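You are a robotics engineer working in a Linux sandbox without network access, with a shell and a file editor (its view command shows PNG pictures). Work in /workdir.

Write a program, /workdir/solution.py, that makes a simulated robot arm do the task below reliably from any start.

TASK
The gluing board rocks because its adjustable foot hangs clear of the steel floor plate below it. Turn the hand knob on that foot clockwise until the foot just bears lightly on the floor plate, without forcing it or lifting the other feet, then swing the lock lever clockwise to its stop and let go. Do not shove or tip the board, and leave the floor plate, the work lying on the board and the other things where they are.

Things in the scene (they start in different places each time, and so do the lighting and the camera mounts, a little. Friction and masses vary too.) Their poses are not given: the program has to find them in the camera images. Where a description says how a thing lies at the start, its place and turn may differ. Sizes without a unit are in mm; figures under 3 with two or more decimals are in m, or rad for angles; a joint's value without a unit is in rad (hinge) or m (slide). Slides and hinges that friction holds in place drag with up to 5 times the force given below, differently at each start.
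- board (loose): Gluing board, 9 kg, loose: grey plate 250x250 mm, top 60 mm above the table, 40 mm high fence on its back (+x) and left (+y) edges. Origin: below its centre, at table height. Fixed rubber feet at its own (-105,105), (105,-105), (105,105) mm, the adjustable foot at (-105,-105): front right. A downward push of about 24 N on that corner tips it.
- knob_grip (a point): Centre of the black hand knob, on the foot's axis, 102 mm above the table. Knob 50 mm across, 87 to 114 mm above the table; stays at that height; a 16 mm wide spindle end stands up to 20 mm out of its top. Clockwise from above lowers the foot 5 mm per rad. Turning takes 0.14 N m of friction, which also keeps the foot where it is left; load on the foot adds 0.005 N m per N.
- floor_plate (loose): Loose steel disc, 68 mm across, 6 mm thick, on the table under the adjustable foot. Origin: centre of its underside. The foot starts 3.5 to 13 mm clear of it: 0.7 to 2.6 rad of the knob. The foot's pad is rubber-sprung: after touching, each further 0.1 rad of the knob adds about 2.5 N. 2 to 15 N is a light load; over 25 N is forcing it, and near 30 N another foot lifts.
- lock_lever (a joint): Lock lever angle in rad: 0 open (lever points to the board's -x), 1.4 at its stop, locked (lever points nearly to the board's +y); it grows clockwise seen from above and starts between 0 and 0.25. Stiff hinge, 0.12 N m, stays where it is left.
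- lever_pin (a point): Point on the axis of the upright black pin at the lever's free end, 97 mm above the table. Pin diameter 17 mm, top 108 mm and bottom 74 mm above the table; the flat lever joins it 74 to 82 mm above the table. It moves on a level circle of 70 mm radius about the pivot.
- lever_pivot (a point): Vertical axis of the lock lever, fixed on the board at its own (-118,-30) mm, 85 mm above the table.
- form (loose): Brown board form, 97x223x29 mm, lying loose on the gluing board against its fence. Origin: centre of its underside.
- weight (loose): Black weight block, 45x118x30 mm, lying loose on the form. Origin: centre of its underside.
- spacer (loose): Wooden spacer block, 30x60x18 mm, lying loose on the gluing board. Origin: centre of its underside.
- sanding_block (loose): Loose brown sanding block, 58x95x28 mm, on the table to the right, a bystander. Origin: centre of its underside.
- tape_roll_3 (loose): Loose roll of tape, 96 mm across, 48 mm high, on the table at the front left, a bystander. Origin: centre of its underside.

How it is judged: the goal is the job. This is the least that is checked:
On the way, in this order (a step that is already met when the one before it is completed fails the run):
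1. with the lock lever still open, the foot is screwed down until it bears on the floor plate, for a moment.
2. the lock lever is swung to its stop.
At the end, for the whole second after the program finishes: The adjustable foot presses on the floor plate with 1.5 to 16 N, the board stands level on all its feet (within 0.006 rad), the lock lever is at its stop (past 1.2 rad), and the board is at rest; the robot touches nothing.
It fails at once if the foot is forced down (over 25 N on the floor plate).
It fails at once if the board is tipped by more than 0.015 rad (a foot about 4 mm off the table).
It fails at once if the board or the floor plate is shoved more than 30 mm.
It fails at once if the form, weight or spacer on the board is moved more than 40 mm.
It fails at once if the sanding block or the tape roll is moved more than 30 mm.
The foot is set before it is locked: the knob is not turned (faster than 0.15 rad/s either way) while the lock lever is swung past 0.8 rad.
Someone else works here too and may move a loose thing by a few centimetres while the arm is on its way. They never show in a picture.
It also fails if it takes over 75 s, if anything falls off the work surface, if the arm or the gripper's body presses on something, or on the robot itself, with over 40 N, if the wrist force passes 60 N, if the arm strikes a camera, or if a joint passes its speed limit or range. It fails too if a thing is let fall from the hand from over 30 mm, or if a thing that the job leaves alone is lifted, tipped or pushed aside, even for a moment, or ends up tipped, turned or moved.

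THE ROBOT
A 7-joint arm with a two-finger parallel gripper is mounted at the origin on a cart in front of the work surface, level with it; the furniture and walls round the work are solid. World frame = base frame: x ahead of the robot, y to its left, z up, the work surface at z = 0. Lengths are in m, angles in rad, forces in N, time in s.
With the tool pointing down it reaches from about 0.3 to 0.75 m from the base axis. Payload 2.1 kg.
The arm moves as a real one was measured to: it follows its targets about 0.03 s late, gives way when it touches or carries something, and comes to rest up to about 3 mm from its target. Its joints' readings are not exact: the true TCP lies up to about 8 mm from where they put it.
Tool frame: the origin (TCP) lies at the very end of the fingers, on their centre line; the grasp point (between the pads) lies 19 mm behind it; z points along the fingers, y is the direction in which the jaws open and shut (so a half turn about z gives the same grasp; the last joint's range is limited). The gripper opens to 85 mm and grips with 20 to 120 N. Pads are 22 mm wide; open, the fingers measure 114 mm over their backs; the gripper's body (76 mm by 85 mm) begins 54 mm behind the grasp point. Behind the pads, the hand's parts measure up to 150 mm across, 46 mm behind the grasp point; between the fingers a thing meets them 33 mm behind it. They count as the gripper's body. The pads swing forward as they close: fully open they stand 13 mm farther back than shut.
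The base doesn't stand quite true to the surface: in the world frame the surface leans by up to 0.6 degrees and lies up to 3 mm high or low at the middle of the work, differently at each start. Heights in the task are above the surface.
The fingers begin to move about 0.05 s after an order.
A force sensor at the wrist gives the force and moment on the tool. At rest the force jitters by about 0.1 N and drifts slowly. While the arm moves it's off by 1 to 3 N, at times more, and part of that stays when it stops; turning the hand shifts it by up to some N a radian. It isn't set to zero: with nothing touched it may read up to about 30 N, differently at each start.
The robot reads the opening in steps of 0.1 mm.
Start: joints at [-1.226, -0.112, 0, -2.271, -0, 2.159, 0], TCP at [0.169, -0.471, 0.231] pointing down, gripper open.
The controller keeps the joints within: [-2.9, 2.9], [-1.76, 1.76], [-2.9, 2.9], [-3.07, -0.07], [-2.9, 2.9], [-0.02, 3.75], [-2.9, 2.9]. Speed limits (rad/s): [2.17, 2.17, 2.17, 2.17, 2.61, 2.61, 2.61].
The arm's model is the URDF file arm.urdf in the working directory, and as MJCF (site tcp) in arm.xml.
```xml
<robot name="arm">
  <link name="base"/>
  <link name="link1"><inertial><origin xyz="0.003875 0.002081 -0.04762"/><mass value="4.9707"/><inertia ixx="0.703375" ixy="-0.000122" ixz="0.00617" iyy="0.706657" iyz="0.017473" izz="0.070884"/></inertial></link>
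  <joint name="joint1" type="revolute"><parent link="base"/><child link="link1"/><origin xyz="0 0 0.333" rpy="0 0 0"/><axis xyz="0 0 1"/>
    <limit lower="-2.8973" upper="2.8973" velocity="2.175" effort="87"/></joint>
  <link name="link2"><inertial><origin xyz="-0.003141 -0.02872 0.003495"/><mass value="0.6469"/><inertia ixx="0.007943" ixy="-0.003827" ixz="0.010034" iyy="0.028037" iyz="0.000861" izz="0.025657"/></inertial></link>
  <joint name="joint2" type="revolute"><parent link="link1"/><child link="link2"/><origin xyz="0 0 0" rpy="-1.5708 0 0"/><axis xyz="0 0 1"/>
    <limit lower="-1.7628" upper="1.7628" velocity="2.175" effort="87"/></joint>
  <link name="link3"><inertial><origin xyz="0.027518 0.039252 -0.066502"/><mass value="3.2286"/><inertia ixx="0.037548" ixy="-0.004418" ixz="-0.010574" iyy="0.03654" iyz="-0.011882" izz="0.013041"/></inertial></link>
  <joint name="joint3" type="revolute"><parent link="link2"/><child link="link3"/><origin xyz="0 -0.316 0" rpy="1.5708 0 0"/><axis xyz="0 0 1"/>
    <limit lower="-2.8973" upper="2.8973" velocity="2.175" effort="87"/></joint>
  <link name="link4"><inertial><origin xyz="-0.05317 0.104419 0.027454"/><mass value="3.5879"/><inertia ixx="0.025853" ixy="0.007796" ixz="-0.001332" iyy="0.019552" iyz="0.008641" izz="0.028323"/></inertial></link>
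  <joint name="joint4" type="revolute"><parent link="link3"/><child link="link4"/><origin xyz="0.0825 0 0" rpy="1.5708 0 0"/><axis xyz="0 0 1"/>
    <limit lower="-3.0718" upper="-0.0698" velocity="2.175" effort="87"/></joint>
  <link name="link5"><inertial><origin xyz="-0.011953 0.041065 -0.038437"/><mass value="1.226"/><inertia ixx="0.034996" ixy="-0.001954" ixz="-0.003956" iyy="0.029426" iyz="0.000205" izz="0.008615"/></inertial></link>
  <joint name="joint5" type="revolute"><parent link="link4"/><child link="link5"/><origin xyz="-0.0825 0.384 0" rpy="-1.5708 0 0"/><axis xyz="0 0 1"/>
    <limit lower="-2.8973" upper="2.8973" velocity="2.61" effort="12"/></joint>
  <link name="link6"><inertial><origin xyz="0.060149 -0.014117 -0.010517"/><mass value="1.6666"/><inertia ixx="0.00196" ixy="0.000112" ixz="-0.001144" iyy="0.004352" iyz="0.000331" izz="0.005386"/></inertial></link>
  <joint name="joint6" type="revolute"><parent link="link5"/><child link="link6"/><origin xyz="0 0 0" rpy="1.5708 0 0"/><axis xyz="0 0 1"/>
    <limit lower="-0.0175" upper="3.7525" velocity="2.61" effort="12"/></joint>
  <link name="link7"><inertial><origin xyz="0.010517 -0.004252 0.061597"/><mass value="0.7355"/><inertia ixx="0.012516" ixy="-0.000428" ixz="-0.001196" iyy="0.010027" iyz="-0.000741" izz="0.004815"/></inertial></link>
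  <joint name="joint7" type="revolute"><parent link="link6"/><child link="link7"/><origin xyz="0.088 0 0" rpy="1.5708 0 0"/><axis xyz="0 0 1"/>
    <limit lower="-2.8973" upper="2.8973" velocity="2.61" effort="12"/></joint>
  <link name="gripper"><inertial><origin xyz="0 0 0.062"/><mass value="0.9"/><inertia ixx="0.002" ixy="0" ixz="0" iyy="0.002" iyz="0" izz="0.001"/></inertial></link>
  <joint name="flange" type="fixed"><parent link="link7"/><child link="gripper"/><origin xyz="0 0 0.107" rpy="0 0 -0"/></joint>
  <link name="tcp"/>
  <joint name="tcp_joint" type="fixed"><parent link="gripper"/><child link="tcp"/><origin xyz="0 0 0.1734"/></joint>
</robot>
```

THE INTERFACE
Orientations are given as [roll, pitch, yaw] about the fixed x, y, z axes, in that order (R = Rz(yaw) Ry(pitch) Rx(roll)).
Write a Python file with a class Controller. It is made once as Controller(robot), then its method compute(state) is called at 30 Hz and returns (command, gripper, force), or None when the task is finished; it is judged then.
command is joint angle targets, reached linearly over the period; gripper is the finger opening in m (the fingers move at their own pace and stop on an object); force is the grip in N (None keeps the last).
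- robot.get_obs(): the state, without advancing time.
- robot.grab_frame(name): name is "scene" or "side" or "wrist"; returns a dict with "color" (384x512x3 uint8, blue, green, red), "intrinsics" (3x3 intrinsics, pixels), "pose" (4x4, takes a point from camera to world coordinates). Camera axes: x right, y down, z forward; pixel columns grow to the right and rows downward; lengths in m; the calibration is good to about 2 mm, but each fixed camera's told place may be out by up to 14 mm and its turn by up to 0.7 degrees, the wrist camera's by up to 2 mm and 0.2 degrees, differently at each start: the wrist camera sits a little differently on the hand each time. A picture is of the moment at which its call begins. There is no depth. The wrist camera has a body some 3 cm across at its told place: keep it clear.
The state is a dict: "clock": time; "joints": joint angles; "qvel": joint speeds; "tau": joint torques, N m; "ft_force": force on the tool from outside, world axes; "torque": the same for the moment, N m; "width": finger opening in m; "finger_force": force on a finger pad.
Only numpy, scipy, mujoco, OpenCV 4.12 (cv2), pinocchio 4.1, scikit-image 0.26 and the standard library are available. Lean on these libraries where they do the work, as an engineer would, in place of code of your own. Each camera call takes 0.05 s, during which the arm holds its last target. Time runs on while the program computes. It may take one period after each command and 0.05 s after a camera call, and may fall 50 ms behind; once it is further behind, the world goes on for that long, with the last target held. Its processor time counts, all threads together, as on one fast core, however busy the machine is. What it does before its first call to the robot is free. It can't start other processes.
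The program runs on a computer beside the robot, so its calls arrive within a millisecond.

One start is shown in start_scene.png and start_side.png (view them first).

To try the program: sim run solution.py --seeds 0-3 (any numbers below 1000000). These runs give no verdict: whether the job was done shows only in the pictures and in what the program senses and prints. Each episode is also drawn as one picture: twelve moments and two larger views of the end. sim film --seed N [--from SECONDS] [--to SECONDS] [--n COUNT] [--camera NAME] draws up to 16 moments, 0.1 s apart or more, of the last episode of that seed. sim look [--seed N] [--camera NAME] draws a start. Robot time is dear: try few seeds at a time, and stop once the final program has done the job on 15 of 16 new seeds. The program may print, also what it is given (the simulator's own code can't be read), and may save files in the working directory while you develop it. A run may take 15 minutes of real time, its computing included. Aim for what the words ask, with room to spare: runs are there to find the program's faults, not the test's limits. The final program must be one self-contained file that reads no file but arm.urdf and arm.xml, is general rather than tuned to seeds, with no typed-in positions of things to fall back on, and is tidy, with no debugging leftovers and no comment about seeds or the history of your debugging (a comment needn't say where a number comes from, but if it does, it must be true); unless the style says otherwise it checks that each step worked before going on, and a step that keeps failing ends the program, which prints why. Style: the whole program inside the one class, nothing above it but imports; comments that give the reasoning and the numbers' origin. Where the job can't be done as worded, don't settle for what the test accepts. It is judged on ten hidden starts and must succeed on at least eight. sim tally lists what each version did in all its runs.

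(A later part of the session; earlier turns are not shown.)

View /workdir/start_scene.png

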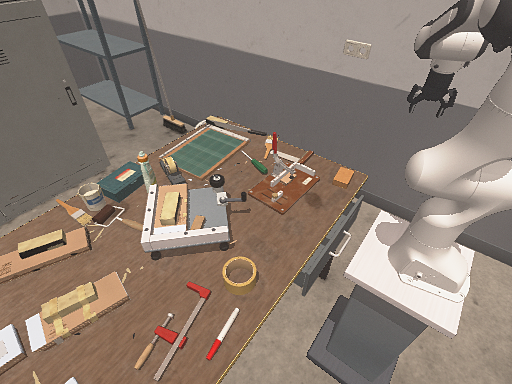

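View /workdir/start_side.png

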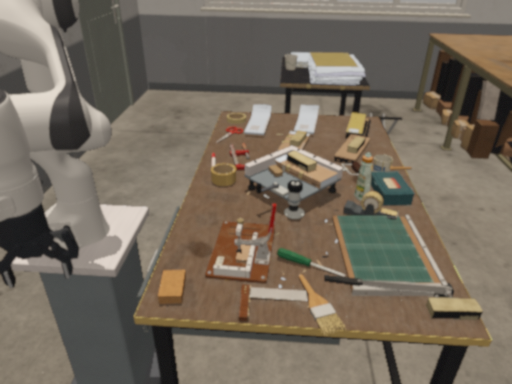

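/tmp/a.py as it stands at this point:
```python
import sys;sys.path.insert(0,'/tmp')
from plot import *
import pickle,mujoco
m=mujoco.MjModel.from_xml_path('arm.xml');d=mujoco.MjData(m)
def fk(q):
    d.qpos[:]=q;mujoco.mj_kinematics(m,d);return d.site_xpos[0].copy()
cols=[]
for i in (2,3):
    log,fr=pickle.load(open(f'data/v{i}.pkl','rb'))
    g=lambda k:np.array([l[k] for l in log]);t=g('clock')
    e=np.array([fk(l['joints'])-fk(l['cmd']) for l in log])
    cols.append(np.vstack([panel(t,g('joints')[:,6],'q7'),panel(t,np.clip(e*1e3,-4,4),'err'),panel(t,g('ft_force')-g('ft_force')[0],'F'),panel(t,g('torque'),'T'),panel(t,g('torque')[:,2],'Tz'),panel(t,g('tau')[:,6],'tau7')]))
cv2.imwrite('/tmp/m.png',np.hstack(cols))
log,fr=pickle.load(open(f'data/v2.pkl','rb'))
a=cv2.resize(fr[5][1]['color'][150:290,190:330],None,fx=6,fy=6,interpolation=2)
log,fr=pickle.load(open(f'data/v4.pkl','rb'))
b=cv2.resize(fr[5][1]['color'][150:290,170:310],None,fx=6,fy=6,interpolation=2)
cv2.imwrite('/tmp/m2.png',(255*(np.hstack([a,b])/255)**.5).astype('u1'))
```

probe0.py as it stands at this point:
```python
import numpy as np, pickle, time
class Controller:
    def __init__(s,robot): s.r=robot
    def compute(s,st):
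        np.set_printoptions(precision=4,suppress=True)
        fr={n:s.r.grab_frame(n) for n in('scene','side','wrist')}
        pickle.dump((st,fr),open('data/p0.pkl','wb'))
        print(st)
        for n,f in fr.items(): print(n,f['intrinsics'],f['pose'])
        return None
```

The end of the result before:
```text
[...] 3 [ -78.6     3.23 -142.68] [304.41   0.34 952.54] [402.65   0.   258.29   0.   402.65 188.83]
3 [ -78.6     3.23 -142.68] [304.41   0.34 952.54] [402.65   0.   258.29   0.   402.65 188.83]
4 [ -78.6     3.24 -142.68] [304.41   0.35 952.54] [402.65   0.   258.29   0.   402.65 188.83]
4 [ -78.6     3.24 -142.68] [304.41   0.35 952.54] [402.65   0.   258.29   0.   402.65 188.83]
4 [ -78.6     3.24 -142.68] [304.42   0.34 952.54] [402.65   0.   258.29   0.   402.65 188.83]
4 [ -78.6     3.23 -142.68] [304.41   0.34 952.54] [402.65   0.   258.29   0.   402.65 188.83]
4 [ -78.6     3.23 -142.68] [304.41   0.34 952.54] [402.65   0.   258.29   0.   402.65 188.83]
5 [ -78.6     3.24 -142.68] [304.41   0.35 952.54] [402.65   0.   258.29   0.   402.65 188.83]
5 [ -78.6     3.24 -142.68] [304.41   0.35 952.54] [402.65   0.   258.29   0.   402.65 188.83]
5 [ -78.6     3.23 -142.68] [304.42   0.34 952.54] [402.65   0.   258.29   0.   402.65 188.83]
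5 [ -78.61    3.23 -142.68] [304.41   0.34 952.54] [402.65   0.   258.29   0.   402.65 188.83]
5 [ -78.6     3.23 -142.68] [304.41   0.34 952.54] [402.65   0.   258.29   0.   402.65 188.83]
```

```bash
cd /workdir; cat > solution.py <<'E'
import cv2
import mujoco
import numpy as np
from numpy.polynomial import chebyshev
from scipy.optimize import least_squares
from scipy.spatial.transform import Rotation


class Controller:
    """Screws the gluing board's foot down onto the floor plate, then locks it.

    The job is one generator, job(), which yields once per control period. The
    hand always points straight down, so a pose is a TCP position and a yaw (the
    heading of the tool's x axis). Units: m, rad, N, s. A step that keeps
    failing raises RuntimeError, and the program lets go, says why and ends.
    """

    DT = 1 / 30
    UP = np.array([0.0, 0.0, 1.0])
    OPEN = 0.085

    # From the task: heights above the table, and distances on the board.
    KNOB_Z = 0.102
    PIN_Z = 0.097
    LEVER_RADIUS = 0.070
    KNOB_TO_PIVOT = np.array([-0.118 + 0.105, -0.030 + 0.105])
    LEVER_STOP = 1.4

    # Knob and pin as stacks of circles: (radius, height above the named point).
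    # The knob's radii were fitted to wrist pictures and include its ribs.
    KNOB = np.array([(0.0233, -0.015), (0.0263, -0.008), (0.0263, 0.007), (0.0233, 0.012)])
    PIN = np.array([(0.0085, -0.023), (0.0085, 0.011)])

    # Joint 7 runs from -SPIN to SPIN on the knob: 3.2 rad in one grasp, enough
    # for the widest gap (2.6 rad) and the load.
    SPIN = 1.6
    # From the task: past touching, 25 N per rad, and 0.005 N m per N.
    LOAD_PER_RAD = 25.0
    MOMENT_PER_N = 0.005
    LOAD_GOAL = 8.0  # the middle of "light", 2 to 15 N

    def __init__(self, robot):
        self.model = mujoco.MjModel.from_xml_path("arm.xml")
        self.data = mujoco.MjData(self.model)
        self.site = self.model.site("tcp").id
        self.robot = robot
        self.state = None
        self.q = self.pos = self.yaw = None  # the targets last sent
        self.width, self.grip = self.OPEN, 40.0
        self.mount = np.zeros(3)  # true minus told wrist camera place, tool axes
        self.steps = self.job()

    def compute(self, state):
        self.state = state
        if self.q is None:
            self.q = np.array(state["joints"], float)
            self.pos, self.yaw = self.hand()
        try:
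            next(self.steps)
        except StopIteration:
            return None
        return self.q.copy(), self.width, self.grip

    # ------------------------------------------------------------------ the job

    def job(self):
        try:
            knob = self.find_knob_from_afar()
            # Cross the table well above the tallest clutter.
            yield from self.travel(self.pos + 0.09 * self.UP, self.q[6])
            knob, _ = yield from self.survey(knob)
            knob, zero = yield from self.grasp_knob(knob)
            yield from self.set_foot(zero)
            yield from self.let_go()
            yield from self.lock(knob)
            print("Done: the foot is set and locked.")
        except RuntimeError as why:
            print(f"Gave up: {why}.")
            yield from self.let_go()

    def survey(self, knob):
        """Look down on the knob's corner of the board; return knob and pin."""
        for spin in (0.0, 1.3, -1.3):  # another hand turn uncovers other parts
            yield from self.travel(np.r_[knob[:2], self.KNOB_Z + 0.19], spin)
            view = self.wrist_view()
            seen = self.find_knob(view, knob, 0.08)
            if seen is None:
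                continue
            knob = seen
            pin = self.find_pin(view, knob)
            if pin is not None:
                return knob, pin
        raise RuntimeError("the wrist camera does not find the knob and the lever's pin")

    def rehearse(self, knob):
        """Make the knob's turn in the air just above it.

        The force sensor's zero shifts with the hand's yaw by several times as
        much as the foot's load will show, but smoothly and repeatably, so it is
        recorded here. Pictures from both ends of the turn give the camera's
        offset on the hand, which shifts the knob opposite ways in the two.
        Returns the knob and the zero, or None if the board did not keep still.
        """
        hover = knob + 0.075 * self.UP
        yield from self.travel(hover, -self.SPIN)
        first, first_axes = self.sight_knob(knob)
        start, samples = self.yaw, []
        for turn in np.linspace(0, 2 * self.SPIN, 190):
            yield from self.command(hover, start - turn)
            samples.append(np.r_[self.state["joints"][6], self.wrench()])
        yield from self.wait(0.3)
        second, second_axes = self.sight_knob(knob)
        yield from self.travel(hover, -self.SPIN)
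        again, _ = self.sight_knob(knob)
        if first is None or second is None or again is None:
            return None
        if np.linalg.norm((again - first)[:2]) > 0.002:
            return None
        shift = np.linalg.solve((first_axes - second_axes)[:2, :2], (second - first)[:2])
        self.mount[:2] += shift
        knob = np.r_[again[:2] + first_axes[:2, :2] @ shift, (first + second + again)[2] / 3]
        samples = np.array(samples[5:])  # without the jolt of setting off
        return knob, chebyshev.chebfit(samples[:, 0] / self.SPIN, samples[:, 1:], 8)

    def grasp_knob(self, knob):
        """Grip the knob with joint 7 on its axis; return it and the sensor's zero."""
        for _ in range(3):
            rehearsal = yield from self.rehearse(knob)
            if rehearsal is not None:
                knob, zero = rehearsal
                # The pads then cover the knob's upper 19 mm, and the palm stays
                # 9 mm above the tallest spindle end.
                goal = knob - 0.011 * self.UP
                if (yield from self.lower_onto(goal, knob, self.find_knob)):
                    yield from self.close_on(0.050, 60.0)
                    if abs(self.state["width"] - 0.050) < 0.005:
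                        return knob, zero
                yield from self.let_go()
            knob, _ = yield from self.survey(knob)
        raise RuntimeError("could not grip the knob")

    def set_foot(self, zero):
        """Turn the knob until its moment has risen by that of a light load."""
        speed = 0.3
        start, start_spin = self.yaw, self.state["joints"][6]
        turns, moments = [], []
        tare = self.tare - chebyshev.chebval(start_spin / self.SPIN, zero)
        for ordered in np.arange(0, 2 * self.SPIN, speed * self.DT):
            spin = self.state["joints"][6]
            wrench = self.wrench() - chebyshev.chebval(spin / self.SPIN, zero) - tare
            if spin - start_spin > 0.15:  # by now the grip has wound up and the knob turns
                turns.append(spin - start_spin)
                moments.append(wrench[3])
                load = self.foot_load(np.array(turns), np.array(moments))
                if load >= self.LOAD_GOAL:
                    print(f"Foot set after {turns[-1]:.2f} rad, load about {load:.1f} N.")
                    return
            yield from self.command(self.pos + self.give_way(wrench[:3]), start - ordered)
        raise RuntimeError("the foot did not meet the floor plate")

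    def foot_load(self, turns, moments):
        """The load on the foot, from a fit of "level, then rising" to the moment."""
        recent = turns > turns[-1] - 1.0
        turns, moments = turns[recent], moments[recent]
        if turns[-1] - turns[0] < 0.5:
            return 0.0
        touch = turns[-1] - np.arange(0, 0.6, 0.01)
        rise = np.maximum(turns - touch[:, None], 0) * self.LOAD_PER_RAD * self.MOMENT_PER_N
        return (turns[-1] - touch[(moments - rise).var(axis=1).argmin()]) * self.LOAD_PER_RAD

    def lock(self, knob):
        """Swing the lever to its stop, and look that it got there."""
        knob, pin = yield from self.survey(knob)
        pivot, open_heading = self.lever_frame(knob, pin)
        for _ in range(3):
            if (yield from self.grasp_pin(pin, pivot)):
                stopped = yield from self.swing(pivot, open_heading)
            else:
                stopped = False
            yield from self.let_go()
            before = knob
            knob, pin = yield from self.survey(knob)
            angle = self.wrap(open_heading - self.heading(pin[:2] - pivot))
            if np.linalg.norm((knob - before)[:2]) > 0.005:
                pivot, open_heading = self.lever_frame(knob, pin)  # the board was moved
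            elif stopped and angle > self.LEVER_STOP - 0.12:
                print(f"Lever seen at {angle:.2f} rad.")
                return
        raise RuntimeError("could not swing the lever to its stop")

    def lever_frame(self, knob, pin):
        """The pivot, and the heading of the open lever, from the triangle's sides."""
        line = (pin - knob)[:2]
        a, b, c = np.linalg.norm(self.KNOB_TO_PIVOT), np.linalg.norm(line), self.LEVER_RADIUS
        at_knob = np.arccos(np.clip((a * a + b * b - c * c) / (2 * a * b), -1, 1))
        to_pivot = self.heading(line) - at_knob
        board_yaw = to_pivot - self.heading(self.KNOB_TO_PIVOT)
        return knob[:2] + a * self.unit(to_pivot)[:2], board_yaw + np.pi

    def grasp_pin(self, pin, pivot):
        """Grip the pin with the pads facing along its path."""
        # Of the two equal grasps, take the one that centres the swing in joint 7's range.
        half_way = self.heading(pin) - self.heading(pin[:2] - pivot) + self.LEVER_STOP / 2
        spin = (half_way + np.pi / 2) % np.pi - np.pi / 2 - self.LEVER_STOP / 2
        yield from self.travel(pin + 0.075 * self.UP, spin)
        seen = self.find_near(self.wrist_view(), pin, self.PIN, 0.006)
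        if seen is None:
            return False
        # The fingertips stay 9 mm above the flat lever.
        if not (yield from self.lower_onto(seen - 0.006 * self.UP, seen, self.find_pin_near)):
            return False
        yield from self.close_on(0.017, 30.0)
        return abs(self.state["width"] - 0.017) < 0.004

    def swing(self, pivot, open_heading):
        """Lead the pin round the pivot; True once the stop is felt."""
        arm = self.pos[:2] - pivot
        radius, z = np.linalg.norm(arm), self.pos[2]
        angle = self.wrap(open_heading - self.heading(arm))
        yaw_when_open = self.yaw + angle
        drags, speed = [], 0.0
        while angle < self.LEVER_STOP + 0.3:
            outward = self.unit(open_heading - angle)
            force = (self.wrench() - self.tare)[:3]
            drags.append(-force @ np.cross(outward, self.UP))
            drag = np.mean(drags[-3:])
            # The stop shows as a quick rise over the hinge's drag, which is
            # 1.7 to 8.6 N at the pin.
            if len(drags) > 30 and angle > 1.1 and drag > np.median(drags[-30:-10]) + 5.0:
                # Take the push off before the fingers open.
                yield from self.move(self.pos - 0.001 * np.cross(outward, self.UP), self.yaw, 0.2)
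                return True
            if np.linalg.norm(force) > 28.0:
                return False
            speed += np.clip((0.45 if angle < 1.0 else 0.15) - speed, -0.02, 0.02)
            angle += speed * self.DT
            step = self.give_way(force)
            radius, z = radius + step @ outward, z + step[2]
            place = np.r_[pivot, z] + radius * self.unit(open_heading - angle)
            yield from self.command(place, yaw_when_open - angle)
        return False

    # ------------------------------------------------------------ hand and touch

    def lower_onto(self, goal, thing, find):
        """Lower the open fingers round a thing; False if it has moved or is hit."""
        yield from self.move(goal + 0.05 * self.UP, self.yaw, 0.6)
        yield from self.wait(0.2)
        seen = find(self.wrist_view(), thing, 0.006)
        if seen is None or np.linalg.norm((seen - thing)[:2]) > 0.004:
            return False
        free = self.wrench()
        for _ in self.move(goal, self.yaw, 1.4):
            if np.linalg.norm((self.wrench() - free)[:3]) > 8.0:
                return False
            yield
        # The arm rests a little off its target: take that out.
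        readings = []
        for _ in range(15):
            yield from self.command(self.pos + 0.15 * (goal - self.hand()[0]), self.yaw)
            readings.append(self.wrench())
        self.tare = np.mean(readings[-8:], axis=0)
        return True

    def close_on(self, size, grip):
        """Close slowly, giving way so that the first pad to touch does not shove."""
        self.grip = grip
        for width in np.r_[np.linspace(self.width, size + 0.008, 15),
                           np.linspace(size + 0.008, size - 0.005, 20), np.zeros(15)]:
            self.width = width
            force = (self.wrench() - self.tare)[:3]
            yield from self.command(self.pos + self.give_way(force), self.yaw)

    def let_go(self):
        """Open the fingers and rise clear."""
        self.width = self.OPEN
        yield from self.wait(0.8)
        yield from self.move(self.pos + 0.07 * self.UP, self.yaw, 0.8)

    def give_way(self, force):
        """One period's step along an outside force, less the sensor's noise."""
        excess = force - np.clip(force, -1.0, 1.0)
        return np.clip(excess * 0.0004, -0.005, 0.005) * self.DT

    def wrench(self):
        """Force in world axes, and the moment that resists a clockwise turn of the hand."""
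        axis = self.forward(self.state["joints"])[1][:, 2]
        return np.r_[self.state["ft_force"], -axis @ self.state["torque"]]

    # ------------------------------------------------------------------- motion

    def forward(self, q):
        self.data.qpos[:] = q
        mujoco.mj_kinematics(self.model, self.data)
        return (self.data.site_xpos[self.site].copy(),
                self.data.site_xmat[self.site].reshape(3, 3).copy())

    def hand(self):
        """The TCP's position and yaw, by the joints' readings."""
        pos, axes = self.forward(self.state["joints"])
        return pos, self.heading(axes[:, 0])

    def inverse(self, pos, yaw, q):
        """Newton's method from q. Joint 3 keeps still, so the elbow stays up."""
        x = self.unit(yaw)
        want = np.column_stack([x, np.cross(x, self.UP), -self.UP])
        q, used, jac = q.copy(), [0, 1, 3, 4, 5, 6], np.zeros((6, 7))
        for _ in range(40):
            at, axes = self.forward(q)
            error = np.r_[pos - at, Rotation.from_matrix(want @ axes.T).as_rotvec()]
            if np.abs(error).max() < 1e-5:
                low, high = self.model.jnt_range.T
                if np.all((q > low + 0.03) & (q < high - 0.03)):
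                    return q
                break
            mujoco.mj_comPos(self.model, self.data)
            mujoco.mj_jacSite(self.model, self.data, jac[:3], jac[3:], self.site)
            step = np.linalg.lstsq(jac[:, used], error, rcond=None)[0]
            q[used] += step * min(1.0, 0.3 / np.abs(step).max())
        raise RuntimeError(f"the arm cannot reach {np.round(pos, 3)}")

    def command(self, pos, yaw):
        self.q = self.inverse(pos, yaw, self.q)
        self.pos, self.yaw = pos, yaw
        yield

    def wait(self, seconds):
        for _ in range(round(seconds / self.DT)):
            yield

    def ease(self, seconds):
        """Fractions of a move, one per period, with a soft start and stop."""
        return (1 - np.cos(np.linspace(0, np.pi, round(seconds / self.DT) + 1)[1:])) / 2

    def move(self, pos, yaw, seconds):
        """A straight move of the TCP."""
        from_pos, from_yaw = self.pos, self.yaw
        for u in self.ease(seconds):
            yield from self.command(from_pos + u * (pos - from_pos), from_yaw + u * (yaw - from_yaw))

    def travel(self, pos, spin):
        """A move in joint space, through free air, that ends with joint 7 at spin."""
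        bearing = self.heading(pos)
        start = self.q
        end = self.inverse(pos, bearing - spin, np.r_[bearing, start[1:6], spin])
        # Peak speeds stay under 70 % of the limits.
        seconds = max(0.7, *(np.abs(end - start) / np.r_[np.full(6, 0.8), 1.15]))
        for u in self.ease(seconds):
            self.q = start + u * (end - start)
            yield
        self.pos, self.yaw = pos, bearing - spin
        yield from self.wait(0.35)

    # ------------------------------------------------------------------- vision

    def view(self, camera):
        frame = self.robot.grab_frame(camera)
        pose = np.array(frame["pose"])
        return {"value": frame["color"].max(axis=2).astype(np.float32),
                "K": np.array(frame["intrinsics"]), "R": pose[:3, :3], "eye": pose[:3, 3]}

    def wrist_view(self):
        """A wrist picture, with the mount corrected and the open fingers blanked out."""
        view = self.view("wrist")
        tcp, axes = self.forward(self.state["joints"])
        view["eye"] = view["eye"] + axes @ self.mount
        for side in (-1, 1):
            corners = np.array([(-0.015, 0.038, -0.01), (-0.015, 0.1, -0.01),
                                (0.06, 0.1, -0.01), (0.06, 0.038, -0.01)]) * (1, side, 1)
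            pixels = self.project(view, tcp + corners @ axes.T).astype(np.int32)
            cv2.fillConvexPoly(view["value"], pixels, float("nan"))
        return view

    def project(self, view, points):
        rays = (points - view["eye"]) @ (view["R"] @ view["K"].T)
        return (rays[..., :2] / rays[..., 2:]).astype(np.float32)

    def sample(self, view, points):
        """Brightness at a 2-D array of world points; NaN where they can't be seen."""
        return cv2.remap(view["value"], self.project(view, points), None, cv2.INTER_LINEAR,
                         borderValue=float("nan"))

    def outline(self, view, centres, shape, normals):
        """A shape's silhouette, cast from the camera on the level of its centre.

        There each circle of the stack is again a circle; for each of the level
        normals, the point of the one that reaches farthest is returned.
        """
        eye = view["eye"]
        depth = eye[2] - centres[:, 2:]
        scale = depth / (depth - shape[:, 1])
        middles = eye + (centres[:, None] + shape[:, 1:] * self.UP - eye) * scale[..., None]
        radii = shape[:, 0] * scale
        outermost = (middles @ normals.T + radii[..., None]).argmax(axis=1)
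        pick = np.arange(len(centres))[:, None], outermost
        return middles[pick] + radii[pick][..., None] * normals

    def contrast(self, view, centres, shape, gap):
        """How well a black shape fits at each centre: log brightness across its rim.

        Only the weakest two thirds of the rim count, so that the edge of a
        shadow or of some other dark thing scores nothing.
        """
        normals = self.unit(np.arange(12) * np.pi / 6)
        rim = self.outline(view, centres, shape, normals)
        outside = self.sample(view, rim + gap * normals)
        inside = self.sample(view, rim - gap * normals)
        steps = np.nan_to_num(np.log((outside + 12) / (inside + 12)))
        return np.sort(steps, axis=1)[:, :8].mean(axis=1)

    def grid(self, centre, reach, step):
        ticks = np.arange(-reach, reach + step / 2, step)
        return centre + np.stack(np.meshgrid(ticks, ticks, [0.0]), axis=-1).reshape(-1, 3)

    def fit(self, view, centre, shape, free):
        """Fit the first `free` coordinates of a centre to the edges near its outline."""
        normals = self.unit(np.arange(60) * np.pi / 30)
        eye = view["eye"]

        def misfit(x, edges, seen):
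            trial = np.r_[x, centre[free:]]
            level = eye + (edges - eye) * (eye[2] - trial[2]) / (eye[2] - edges[:, 2:])
            rim = self.outline(view, trial[None], shape, normals[seen])[0]
            return 1000 * ((level - rim) * normals[seen]).sum(axis=1)  # mm

        for reach in (0.003, 0.002, 0.0015):
            across = np.arange(-reach, reach, 0.0001)[:, None] * normals[:, None]
            points = self.outline(view, centre[None], shape, normals)[0][:, None] + across
            values = self.sample(view, points)
            seen = np.isfinite(values).all(axis=1)
            if seen.mean() < 0.7:
                return None
            steepest = (values[seen, 6:] - values[seen, :-6]).argmax(axis=1) + 3
            edges = points[np.flatnonzero(seen), steepest]
            result = least_squares(misfit, centre[:free], args=(edges, seen), loss="soft_l1",
                                   f_scale=0.3, x_scale=0.001, max_nfev=15)
            centre = np.r_[result.x, centre[free:]]
        return centre if np.median(np.abs(result.fun)) < 0.7 else None

    def find_among(self, view, centres, shape, free):
        score = self.contrast(view, centres, shape, 0.003)
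        if score.max() < 0.2:
            return None
        return self.fit(view, centres[score.argmax()], shape, free)

    def find_knob_from_afar(self):
        """The knob, to a few cm: the best fit in the scene picture within the arm's reach."""
        view = self.view("scene")
        centres = self.grid(self.KNOB_Z * self.UP, 0.8, 0.005)
        distance = np.linalg.norm(centres[:, :2], axis=1)
        centres = centres[(centres[:, 0] > 0.25) & (distance > 0.3) & (distance < 0.8)]
        score = self.contrast(view, centres, self.KNOB, 0.008)
        if score.max() < 0.2:
            raise RuntimeError("the scene camera does not find the knob")
        return centres[score.argmax()]

    def find_knob(self, view, guess, reach):
        """The knob near a guess; its apparent size gives its height."""
        knob = self.find_among(view, self.grid(guess, reach, 0.002), self.KNOB, 3)
        # Arm, table and camera together can put the height out by some 13 mm.
        return knob if knob is not None and abs(knob[2] - self.KNOB_Z) < 0.02 else None

    def sight_knob(self, guess):
        """The knob as seen now, and the tool's axes."""
        return self.find_knob(self.wrist_view(), guess, 0.01), self.forward(self.state["joints"])[1]

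    def find_pin(self, view, knob):
        """The pin, which is 112 (lever open) to 146 mm (locked) from the knob."""
        centres = self.grid(knob + (self.PIN_Z - self.KNOB_Z) * self.UP, 0.152, 0.002)
        distance = np.linalg.norm((centres - knob)[:, :2], axis=1)
        return self.find_among(view, centres[(distance > 0.106) & (distance < 0.152)], self.PIN, 2)

    def find_pin_near(self, view, guess, reach):
        return self.find_among(view, self.grid(guess, reach, 0.001), self.PIN, 2)

    # ----------------------------------------------------------------- geometry

    @staticmethod
    def heading(vector):
        return np.arctan2(vector[1], vector[0])

    @staticmethod
    def unit(heading):
        return np.stack([np.cos(heading), np.sin(heading), np.zeros_like(heading)], axis=-1)

    @staticmethod
    def wrap(angle):
        return (angle + np.pi) % (2 * np.pi) - np.pi
E
sed -i 's/self.find_near(self.wrist_view(), pin, self.PIN, 0.006)/self.find_pin_near(self.wrist_view(), pin, 0.006)/' solution.py
cat > /tmp/c.py <<'E'
import sys;sys.path.insert(0,'/workdir')
import pickle,numpy as np,time,cv2
from solution import Controller
np.set_printoptions(precision=1,suppress=True,linewidth=150)
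class R:
    def grab_frame(s,n):return s.f
r=R();c=Controller(r)
for i in(2,3,4,5):
    log,fr=pickle.load(open(f'data/v{i}.pkl','rb'))
    r.f=fr[0][1];t=time.process_time();k=c.find_knob_from_afar();print(i,k*1e3,time.process_time()-t)
    for st,f in fr[1:]:
        r.f=f;c.state=st;t=time.process_time();v=c.wrist_view();kk=c.find_knob(v,k,.08);p=c.find_pin(v,kk);t=time.process_time()-t
        print('  ',kk*1e3,c.contrast(v,kk[None],c.KNOB,.003)[0].round(2),None if p is None else (p*1e3,np.linalg.norm((p-kk)[:2]).round(4),c.contrast(v,p[None],c.PIN,.003)[0].round(2)),round(t,2))
p0=pickle.load(open('data/p0.pkl','rb'))[1]['scene']
for i in range(40):
    r.f=dict(p0,color=cv2.imread(f'data/look/scene_{i}.png'));k=c.find_knob_from_afar();v=c.view('scene')
    g=c.grid(np.array([.55,0,.102]),.8,.005);d=np.linalg.norm(g[:,:2],axis=1);g=g[(g[:,0]>.25)&(d>.3)&(d<.8)&(np.linalg.norm(g-k,axis=1)>.04)];s=c.contrast(v,g,c.KNOB,.008)
    print(i,k*1e3,c.contrast(v,k[None],c.KNOB,.008)[0].round(2),s.max().round(2),g[s.argmax()]*1e3)
E
python3 /tmp/c.py
```

```text
2 [535. 230. 102.] 0.18862508499999997
   [543.4 231.7  93.7] 1.15 (array([421.9, 263. ,  88.7]), np.float64(0.1255), np.float32(1.19)) 0.09
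   [542.4 230.6  97.8] 1.2 (array([421.5, 261.6,  92.8]), np.float64(0.1248), np.float32(0.91)) 0.09
   [537.6 227.5  97.6] 1.43 (array([417.2, 259.8,  92.6]), np.float64(0.1246), np.float32(0.51)) 0.09
   [539.1 235.7  97.2] 1.22 None 0.07
   [538.6 234.5 100.4] 1.23 None 0.1
3 [650. 175. 102.] 0.1450694239999999
   [667.3 185.9  96.6] 1.1 (array([551.4, 166.6,  91.6]), np.float64(0.1175), np.float32(0.88)) 0.11
   [666.  185.1 100.6] 1.29 (array([550.4, 166.1,  95.6]), np.float64(0.1171), np.float32(0.81)) 0.1
   [662.5 181.7 102. ] 0.84 (array([548.8, 164.6,  97. ]), np.float64(0.1149), np.float32(0.65)) 0.09
   [662.1 188.2 100.6] 1.33 (array([548.3, 168.2,  95.6]), np.float64(0.1155), np.float32(1.28)) 0.09
   [661.2 187.2 103.6] 1.31 None 0.1
4 [500. 245. 102.] 0.12912436700000018
   [520.  250.6  96.2] 1.3 (array([518.1, 374. ,  91.2]), np.float64(0.1235), np.float32(0.96)) 0.08
   [518.8 248.9 100.7] 1.26 None 0.07
   [516.9 245.3 100.4] 1.03 (array([515.5, 369.3,  95.4]), np.float64(0.124), np.float32(0.59)) 0.07
   [515.1 250.9 100.6] 1.22 (array([514.5, 374.6,  95.6]), np.float64(0.1237), np.float32(0.36)) 0.07
   [514.8 249.6 103.7] 1.25 None 0.06
5 [500. 325. 102.] 0.079282085
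   [505.1 325.   91.2] 1.12 (array([564.8, 438.1,  86.2]), np.float64(0.1279), np.float32(1.0)) 0.08
   [504.1 323.6  95.4] 1.12 (array([563.9, 436.4,  90.4]), np.float64(0.1276), np.float32(0.92)) 0.06
   [502.1 321.1  95.8] 1.03 (array([561.4, 433. ,  90.8]), np.float64(0.1267), np.float32(1.14)) 0.06
   [501.4 325.4  95.6] 1.0 None 0.06
   [501.1 324.4  98.2] 1.01 None 0.05
0 [685. 235. 102.] 0.57 0.34 [360. 410. 102.]
1 [630. 200. 102.] 0.98 0.36 [755. 260. 102.]
2 [515. 215. 102.] 0.95 0.38 [385. 435. 102.]
3 [520. 340. 102.] 1.03 0.37 [340. 390. 102.]
4 [485. 175. 102.] 0.68 0.39 [360. 405. 102.]
5 [435. 330. 102.] 1.23 0.41 [310. 400. 102.]
6 [480. 255. 102.] 0.8 0.37 [345. 370. 102.]
7 [495. 280. 102.] 0.68 0.35 [370. 415. 102.]
8 [595. 230. 102.] 0.73 0.43 [345. 420. 102.]
9 [630. 235. 102.] 0.93 0.49 [355. 415. 102.]
10 [550. 245. 102.] 0.56 0.32 [335. 375. 102.]
11 [625. 290. 102.] 0.83 0.35 [345. 375. 102.]
12 [595. 295. 102.] 0.96 0.5 [360. 305. 102.]
13 [510. 215. 102.] 0.85 0.35 [365. 395. 102.]
14 [600. 170. 102.] 0.53 0.33 [325. 410. 102.]
15 [430. 275. 102.] 1.0 0.57 [405. 310. 102.]
16 [525. 210. 102.] 1.04 0.39 [390. 435. 102.]
17 [465. 215. 102.] 0.99 0.44 [370. 395. 102.]
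18 [590. 280. 102.] 0.62 0.32 [350. 305. 102.]
19 [470. 200. 102.] 0.81 0.32 [345. 425. 102.]
20 [655. 195. 102.] 0.96 0.34 [660. 395. 102.]
21 [615. 270. 102.] 0.97 0.47 [380. 320. 102.]
22 [635. 165. 102.] 0.53 0.38 [345. 380. 102.]
23 [540. 260. 102.] 0.64 0.55 [375. 390. 102.]
24 [500. 240. 102.] 0.83 0.45 [355. 410. 102.]
25 [680. 185. 102.] 0.79 0.58 [325. 415. 102.]
26 [475. 240. 102.] 0.91 0.45 [365. 420. 102.]
27 [440. 375. 102.] 1.1 0.37 [375. 280. 102.]
28 [460. 205. 102.] 0.55 0.39 [370. 375. 102.]
29 [425. 220. 102.] 1.01 0.34 [330. 395. 102.]
30 [680. 255. 102.] 0.83 0.45 [380. 425. 102.]
31 [695. 195. 102.] 0.58 0.38 [390. 375. 102.]
32 [445. 400. 102.] 1.11 0.37 [415. 430. 102.]
33 [650. 280. 102.] 0.68 0.44 [350. 410. 102.]
34 [450. 385. 102.] 0.56 0.29 [315. 405. 102.]
35 [560. 295. 102.] 0.95 0.34 [355. 385. 102.]
36 [640. 290. 102.] 1.0 0.4 [340. 415. 102.]
37 [430. 220. 102.] 0.52 0.48 [365. 410. 102.]
38 [470. 325. 102.] 1.08 0.52 [440. 355. 102.]
39 [675. 205. 102.] 0.53 0.39 [350. 280. 102.]
```

```bash
cd /workdir; python3 - <<'E'
s=open('solution.py').read()
s=s.replace('''        score = self.contrast(view, centres, self.KNOB, 0.008)
''','''        score = self.contrast(view, centres, self.KNOB, 0.008)
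        # The bright hub on the black top tells the knob from shadows and hollows.
        tops = (centres + 0.012 * self.UP)[:, None]
        hub = self.sample(view, tops + 0.006 * self.unit(np.arange(6) * np.pi / 3)).mean(axis=1)
        ring = self.sample(view, tops + 0.019 * self.unit(np.arange(6) * np.pi / 3)).mean(axis=1)
        score += np.clip(np.nan_to_num(np.log((hub + 12) / (ring + 12))), -0.4, 0.4)
''').replace('''        if score.max() < 0.2:
            raise''','''        if score.max() < 0.4:
            raise''')
open('solution.py','w').write(s)
E
cat > devlog.py <<'E'

import pickle,os,time
Base=Controller
class Controller(Base):
    def __init__(s,robot):
        s.log=[];s.fr=[];s.ev=[];s.tag=''
        outer=s
        class R:
            def grab_frame(_,n):
                f=robot.grab_frame(n);outer.fr.append((outer.state,f,n));return f
        Base.__init__(s,R())
    def compute(s,st):
        out=Base.compute(s,st)
        g=s.steps;names=[]
        while g is not None and hasattr(g,'gi_code'):
            names.append(g.gi_code.co_name);g=g.gi_yieldfrom
        s.log.append(dict(st,cmd=s.q.copy(),pos=np.array(s.pos),yaw=s.yaw,stack=names))
        if out is None or len(s.log)%300==0:
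            if not hasattr(s,'fn'):
                s.fn=f'data/r{time.time():.4f}.pkl';print(s.fn)
            if out is None or st['clock']>68: pickle.dump((s.log,s.fr,s.ev),open(s.fn,'wb'))
        return out
def _wrap(name,show=True):
    f=getattr(Base,name)
    def w(s,*a):
        r=yield from f(s,*a);s.ev.append((s.state['clock'],name,r))
        np.set_printoptions(precision=4,suppress=True)
        print(f"{s.state['clock']:.1f}",name,r[0] if name in('rehearse','grasp_knob') and r else r, s.mount if name=='rehearse' else '', s.state['width'] if name=='close_on' else '');return r
    setattr(Controller,name,w)
for _n in('survey','rehearse','grasp_knob','lower_onto','close_on','set_foot','swing'):_wrap(_n)
E
cat > devtouch.py <<'E'
def job(s):
    knob=s.find_knob_from_afar()
    yield from s.travel(s.pos+.09*s.UP,s.q[6])
    knob,pin=yield from s.survey(knob)
    yield from s.travel(knob+.075*s.UP,0);k,_=s.sight_knob(knob);print('knob',k)
    yield from s.travel(pin+.075*s.UP,0);pin=s.find_pin_near(s.wrist_view(),np.r_[pin[:2],k[2]-.005],.008);print('pin',pin)
    s.width=0
    yield from s.move(pin+.03*s.UP,s.yaw,1);yield from s.wait(.6)
    f=s.wrench()[2]
    for i in range(200):
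        yield from s.command(s.pos-.00025*s.UP,s.yaw)
        if s.wrench()[2]-f>3:break
    print('touch',s.hand()[0],'knob z by touch',s.hand()[0][2]-.006,'by sight',k[2])
    yield from s.move(s.pos+.03*s.UP,s.yaw,.5)
Controller.job=job
E
cat solution.py devlog.py devtouch.py > touch.py; python3 /tmp/c.py | head -3; sim run touch.py --seeds 0,3,23
```

```text
2 [535. 230. 102.] 0.141022631
   [543.4 231.7  93.7] 1.15 (array([421.9, 263. ,  88.7]), np.float64(0.1255), np.float32(1.19)) 0.11
   [542.4 230.6  97.8] 1.2 (array([421.5, 261.6,  92.8]), np.float64(0.1248), np.float32(0.91)) 0.1
seed 0: ran (11.03 s)
  peaks (forces smoothed over 0.04 s; joint_speed as a share of its limit): {'wrist_N': 3.69, 'joint_speed': 0.58}
  printed:
    3.3 survey (array([0.6671, 0.1857, 0.0976]), array([0.5514, 0.1666, 0.0926]))  
    knob [0.6644 0.1845 0.1028]
    pin [0.5514 0.1662 0.0978]
    touch [0.5504 0.1663 0.1139] knob z by touch 0.10785398376938471 by sight 0.10281646399201029
    data/r1799219836.0636.pkl
seed 3: ran (13.17 s, 0.05 s of it while the program computed)
  peaks (forces smoothed over 0.04 s; joint_speed as a share of its limit): {'wrist_N': 3.58, 'joint_speed': 0.69}
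  printed:
    5.2 survey (array([0.5031, 0.322 , 0.0916]), array([0.563 , 0.4349, 0.0866]))  
    knob [0.5036 0.3229 0.0974]
    pin [0.5597 0.4316 0.0924]
    data/r1799219835.0741.pkl
    touch [0.5588 0.4311 0.1105] knob z by touch 0.10452246544443713 by sight 0.09742269422426218
seed 23: ran (15.87 s)
  peaks (forces smoothed over 0.04 s; joint_speed as a share of its limit): {'wrist_N': 2.75, 'joint_speed': 0.59}
  printed:
    3.5 survey (array([0.5202, 0.2506, 0.0963]), array([0.6527, 0.2844, 0.0913]))  
    knob [0.5176 0.2478 0.1024]
    pin [0.6519 0.2801 0.0974]
    data/r1799219836.2629.pkl
    touch [0.651  0.2801 0.0777] knob z by touch 0.07173027575697019 by sight 0.10240838670040016
seed 0 drawn, picture: /workdir/pics/film_8_0.png
seed 3 drawn, picture: /workdir/pics/film_8_3.png
seed 23 drawn, picture: /workdir/pics/film_8_23.png
3 run
```

```bash
cd /workdir; python3 -c "
import pickle,numpy as np,cv2
a=[]
for n in('r1799219836.2629','r1799219835.0741'):
    log,fr,ev=pickle.load(open(f'data/{n}.pkl','rb'))
    print(len(fr));a+=[f[1]['color'] for f in fr[1:]]
a+=[a[0]*0]*8
cv2.imwrite('/tmp/m.png',np.vstack([np.hstack(a[:4]),np.hstack(a[4:8])]))"
```

View /tmp/m.png

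```text
4
5
```

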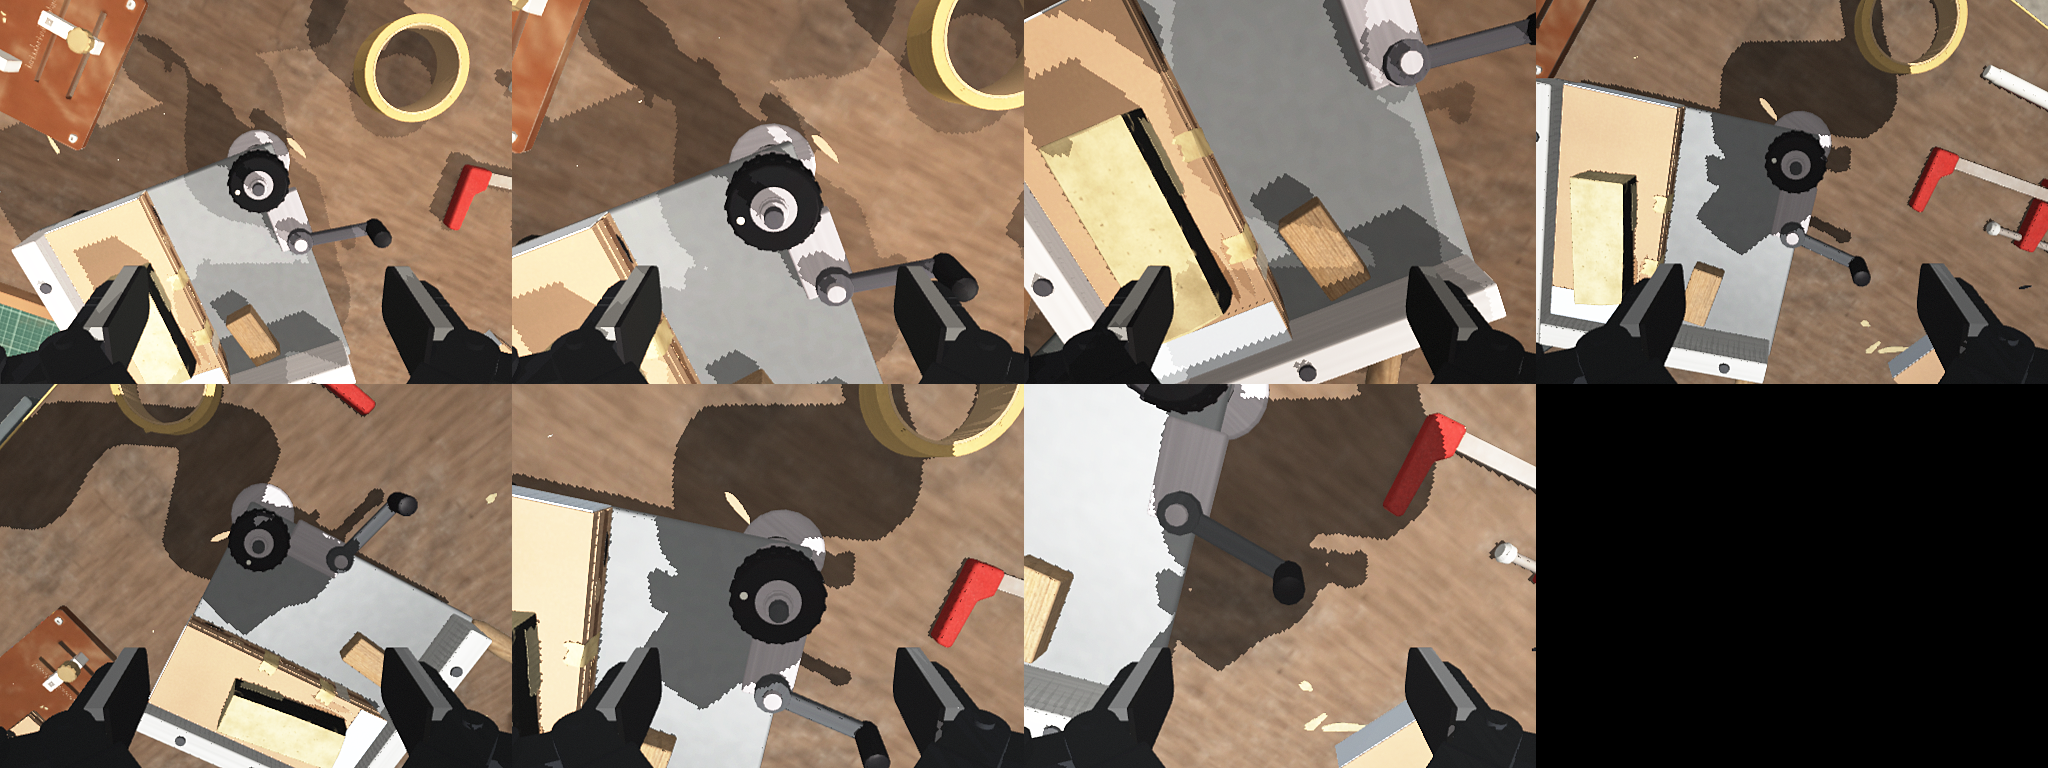

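```bash
cd /workdir; sed -i 's/KNOB = np.array.*/KNOB = np.array([(0.0226, -0.015), (0.0255, -0.008), (0.0255, 0.007), (0.0226, 0.012)])/' solution.py
cat > /tmp/d.py <<'E'
import sys;sys.path.insert(0,'/workdir')
import pickle,numpy as np,time,cv2
from solution import Controller
np.set_printoptions(precision=1,suppress=True,linewidth=150)
class R:
    def grab_frame(s,n):return s.f
r=R();c=Controller(r);tiles=[]
for i in(2,3,4,5):
    log,fr=pickle.load(open(f'data/v{i}.pkl','rb'))
    r.f=fr[0][1];k=c.find_knob_from_afar();p=None
    for st,f in fr[1:]:
        r.f=f;c.state=st;v=c.wrist_view();kk=c.find_knob(v,k,.08)
        if p is None:p=c.find_pin(v,kk);pv,_=c.lever_frame(kk,p)
        w=dict(v,value=255-v['value']);o=[]
        for dz in(-.016,-.008):
            h=c.fit(w,(lambda g:g[c.contrast(w,g,np.array([(.006,0)]),.002).argmax()])(c.grid(np.r_[pv,kk[2]+dz],.008,.0005)),np.array([(.006,0)]),2)
            o.append(None if h is None else (h-kk)[:2]*1e3)
        print(i,kk*1e3,o)
        u=c.project(v,np.r_[pv,kk[2]-.012]);tiles.append(cv2.resize(cv2.getRectSubPix(f['color'],(64,64),tuple(map(float,u))),None,fx=5,fy=5,interpolation=2))
cv2.imwrite('/tmp/m.png',np.vstack([np.hstack(tiles[i*5:i*5+5]) for i in range(4)]))
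E
python3 /tmp/d.py
```

View /tmp/m.png

```text
2 [541.3 230.8 103.2] [array([-52.4,  56.5]), array([-53. ,  54.4])]
2 [540.1 229.6 105.3] [array([-52.2,  56.4]), array([-52.9,  53.7])]
2 [536.5 229.7 105.2] [array([-52.3,  56.1]), array([-51.8,  56.6])]
2 [539.9 233.5 104.7] [array([-52.2,  56.2]), array([-49.7,  52.2])]
2 [539.4 232.4 106. ] [array([-52.3,  56.5]), array([-48.7,  50.9])]
3 [664.5 184.9 106.7] [array([-67.6,  36.2]), array([-68.1,  34.6])]
3 [663.2 184.2 108.3] [array([-67.4,  36. ]), array([-68.1,  34. ])]
3 [661.3 183.7 109.6] [array([-66.9,  35.8]), array([-66. ,  36.7])]
3 [662.4 185.6 108.2] [array([-67.4,  36.4]), array([-65.2,  32.8])]
3 [661.5 184.8 109.1] [array([-67.3,  36.3]), array([-64.4,  31.7])]
Traceback (most recent call last):
  File "/tmp/d.py", line 13, in <module>
    if p is None:p=c.find_pin(v,kk);pv,_=c.lever_frame(kk,p)
                                         ~~~~~~~~~~~~~^^^^^^
  File "/workdir/solution.py", line 193, in lever_frame
    line = (pin - knob)[:2]
            ~~~~^~~~~~
TypeError: unsupported operand type(s) for -: 'NoneType' and 'float'
```

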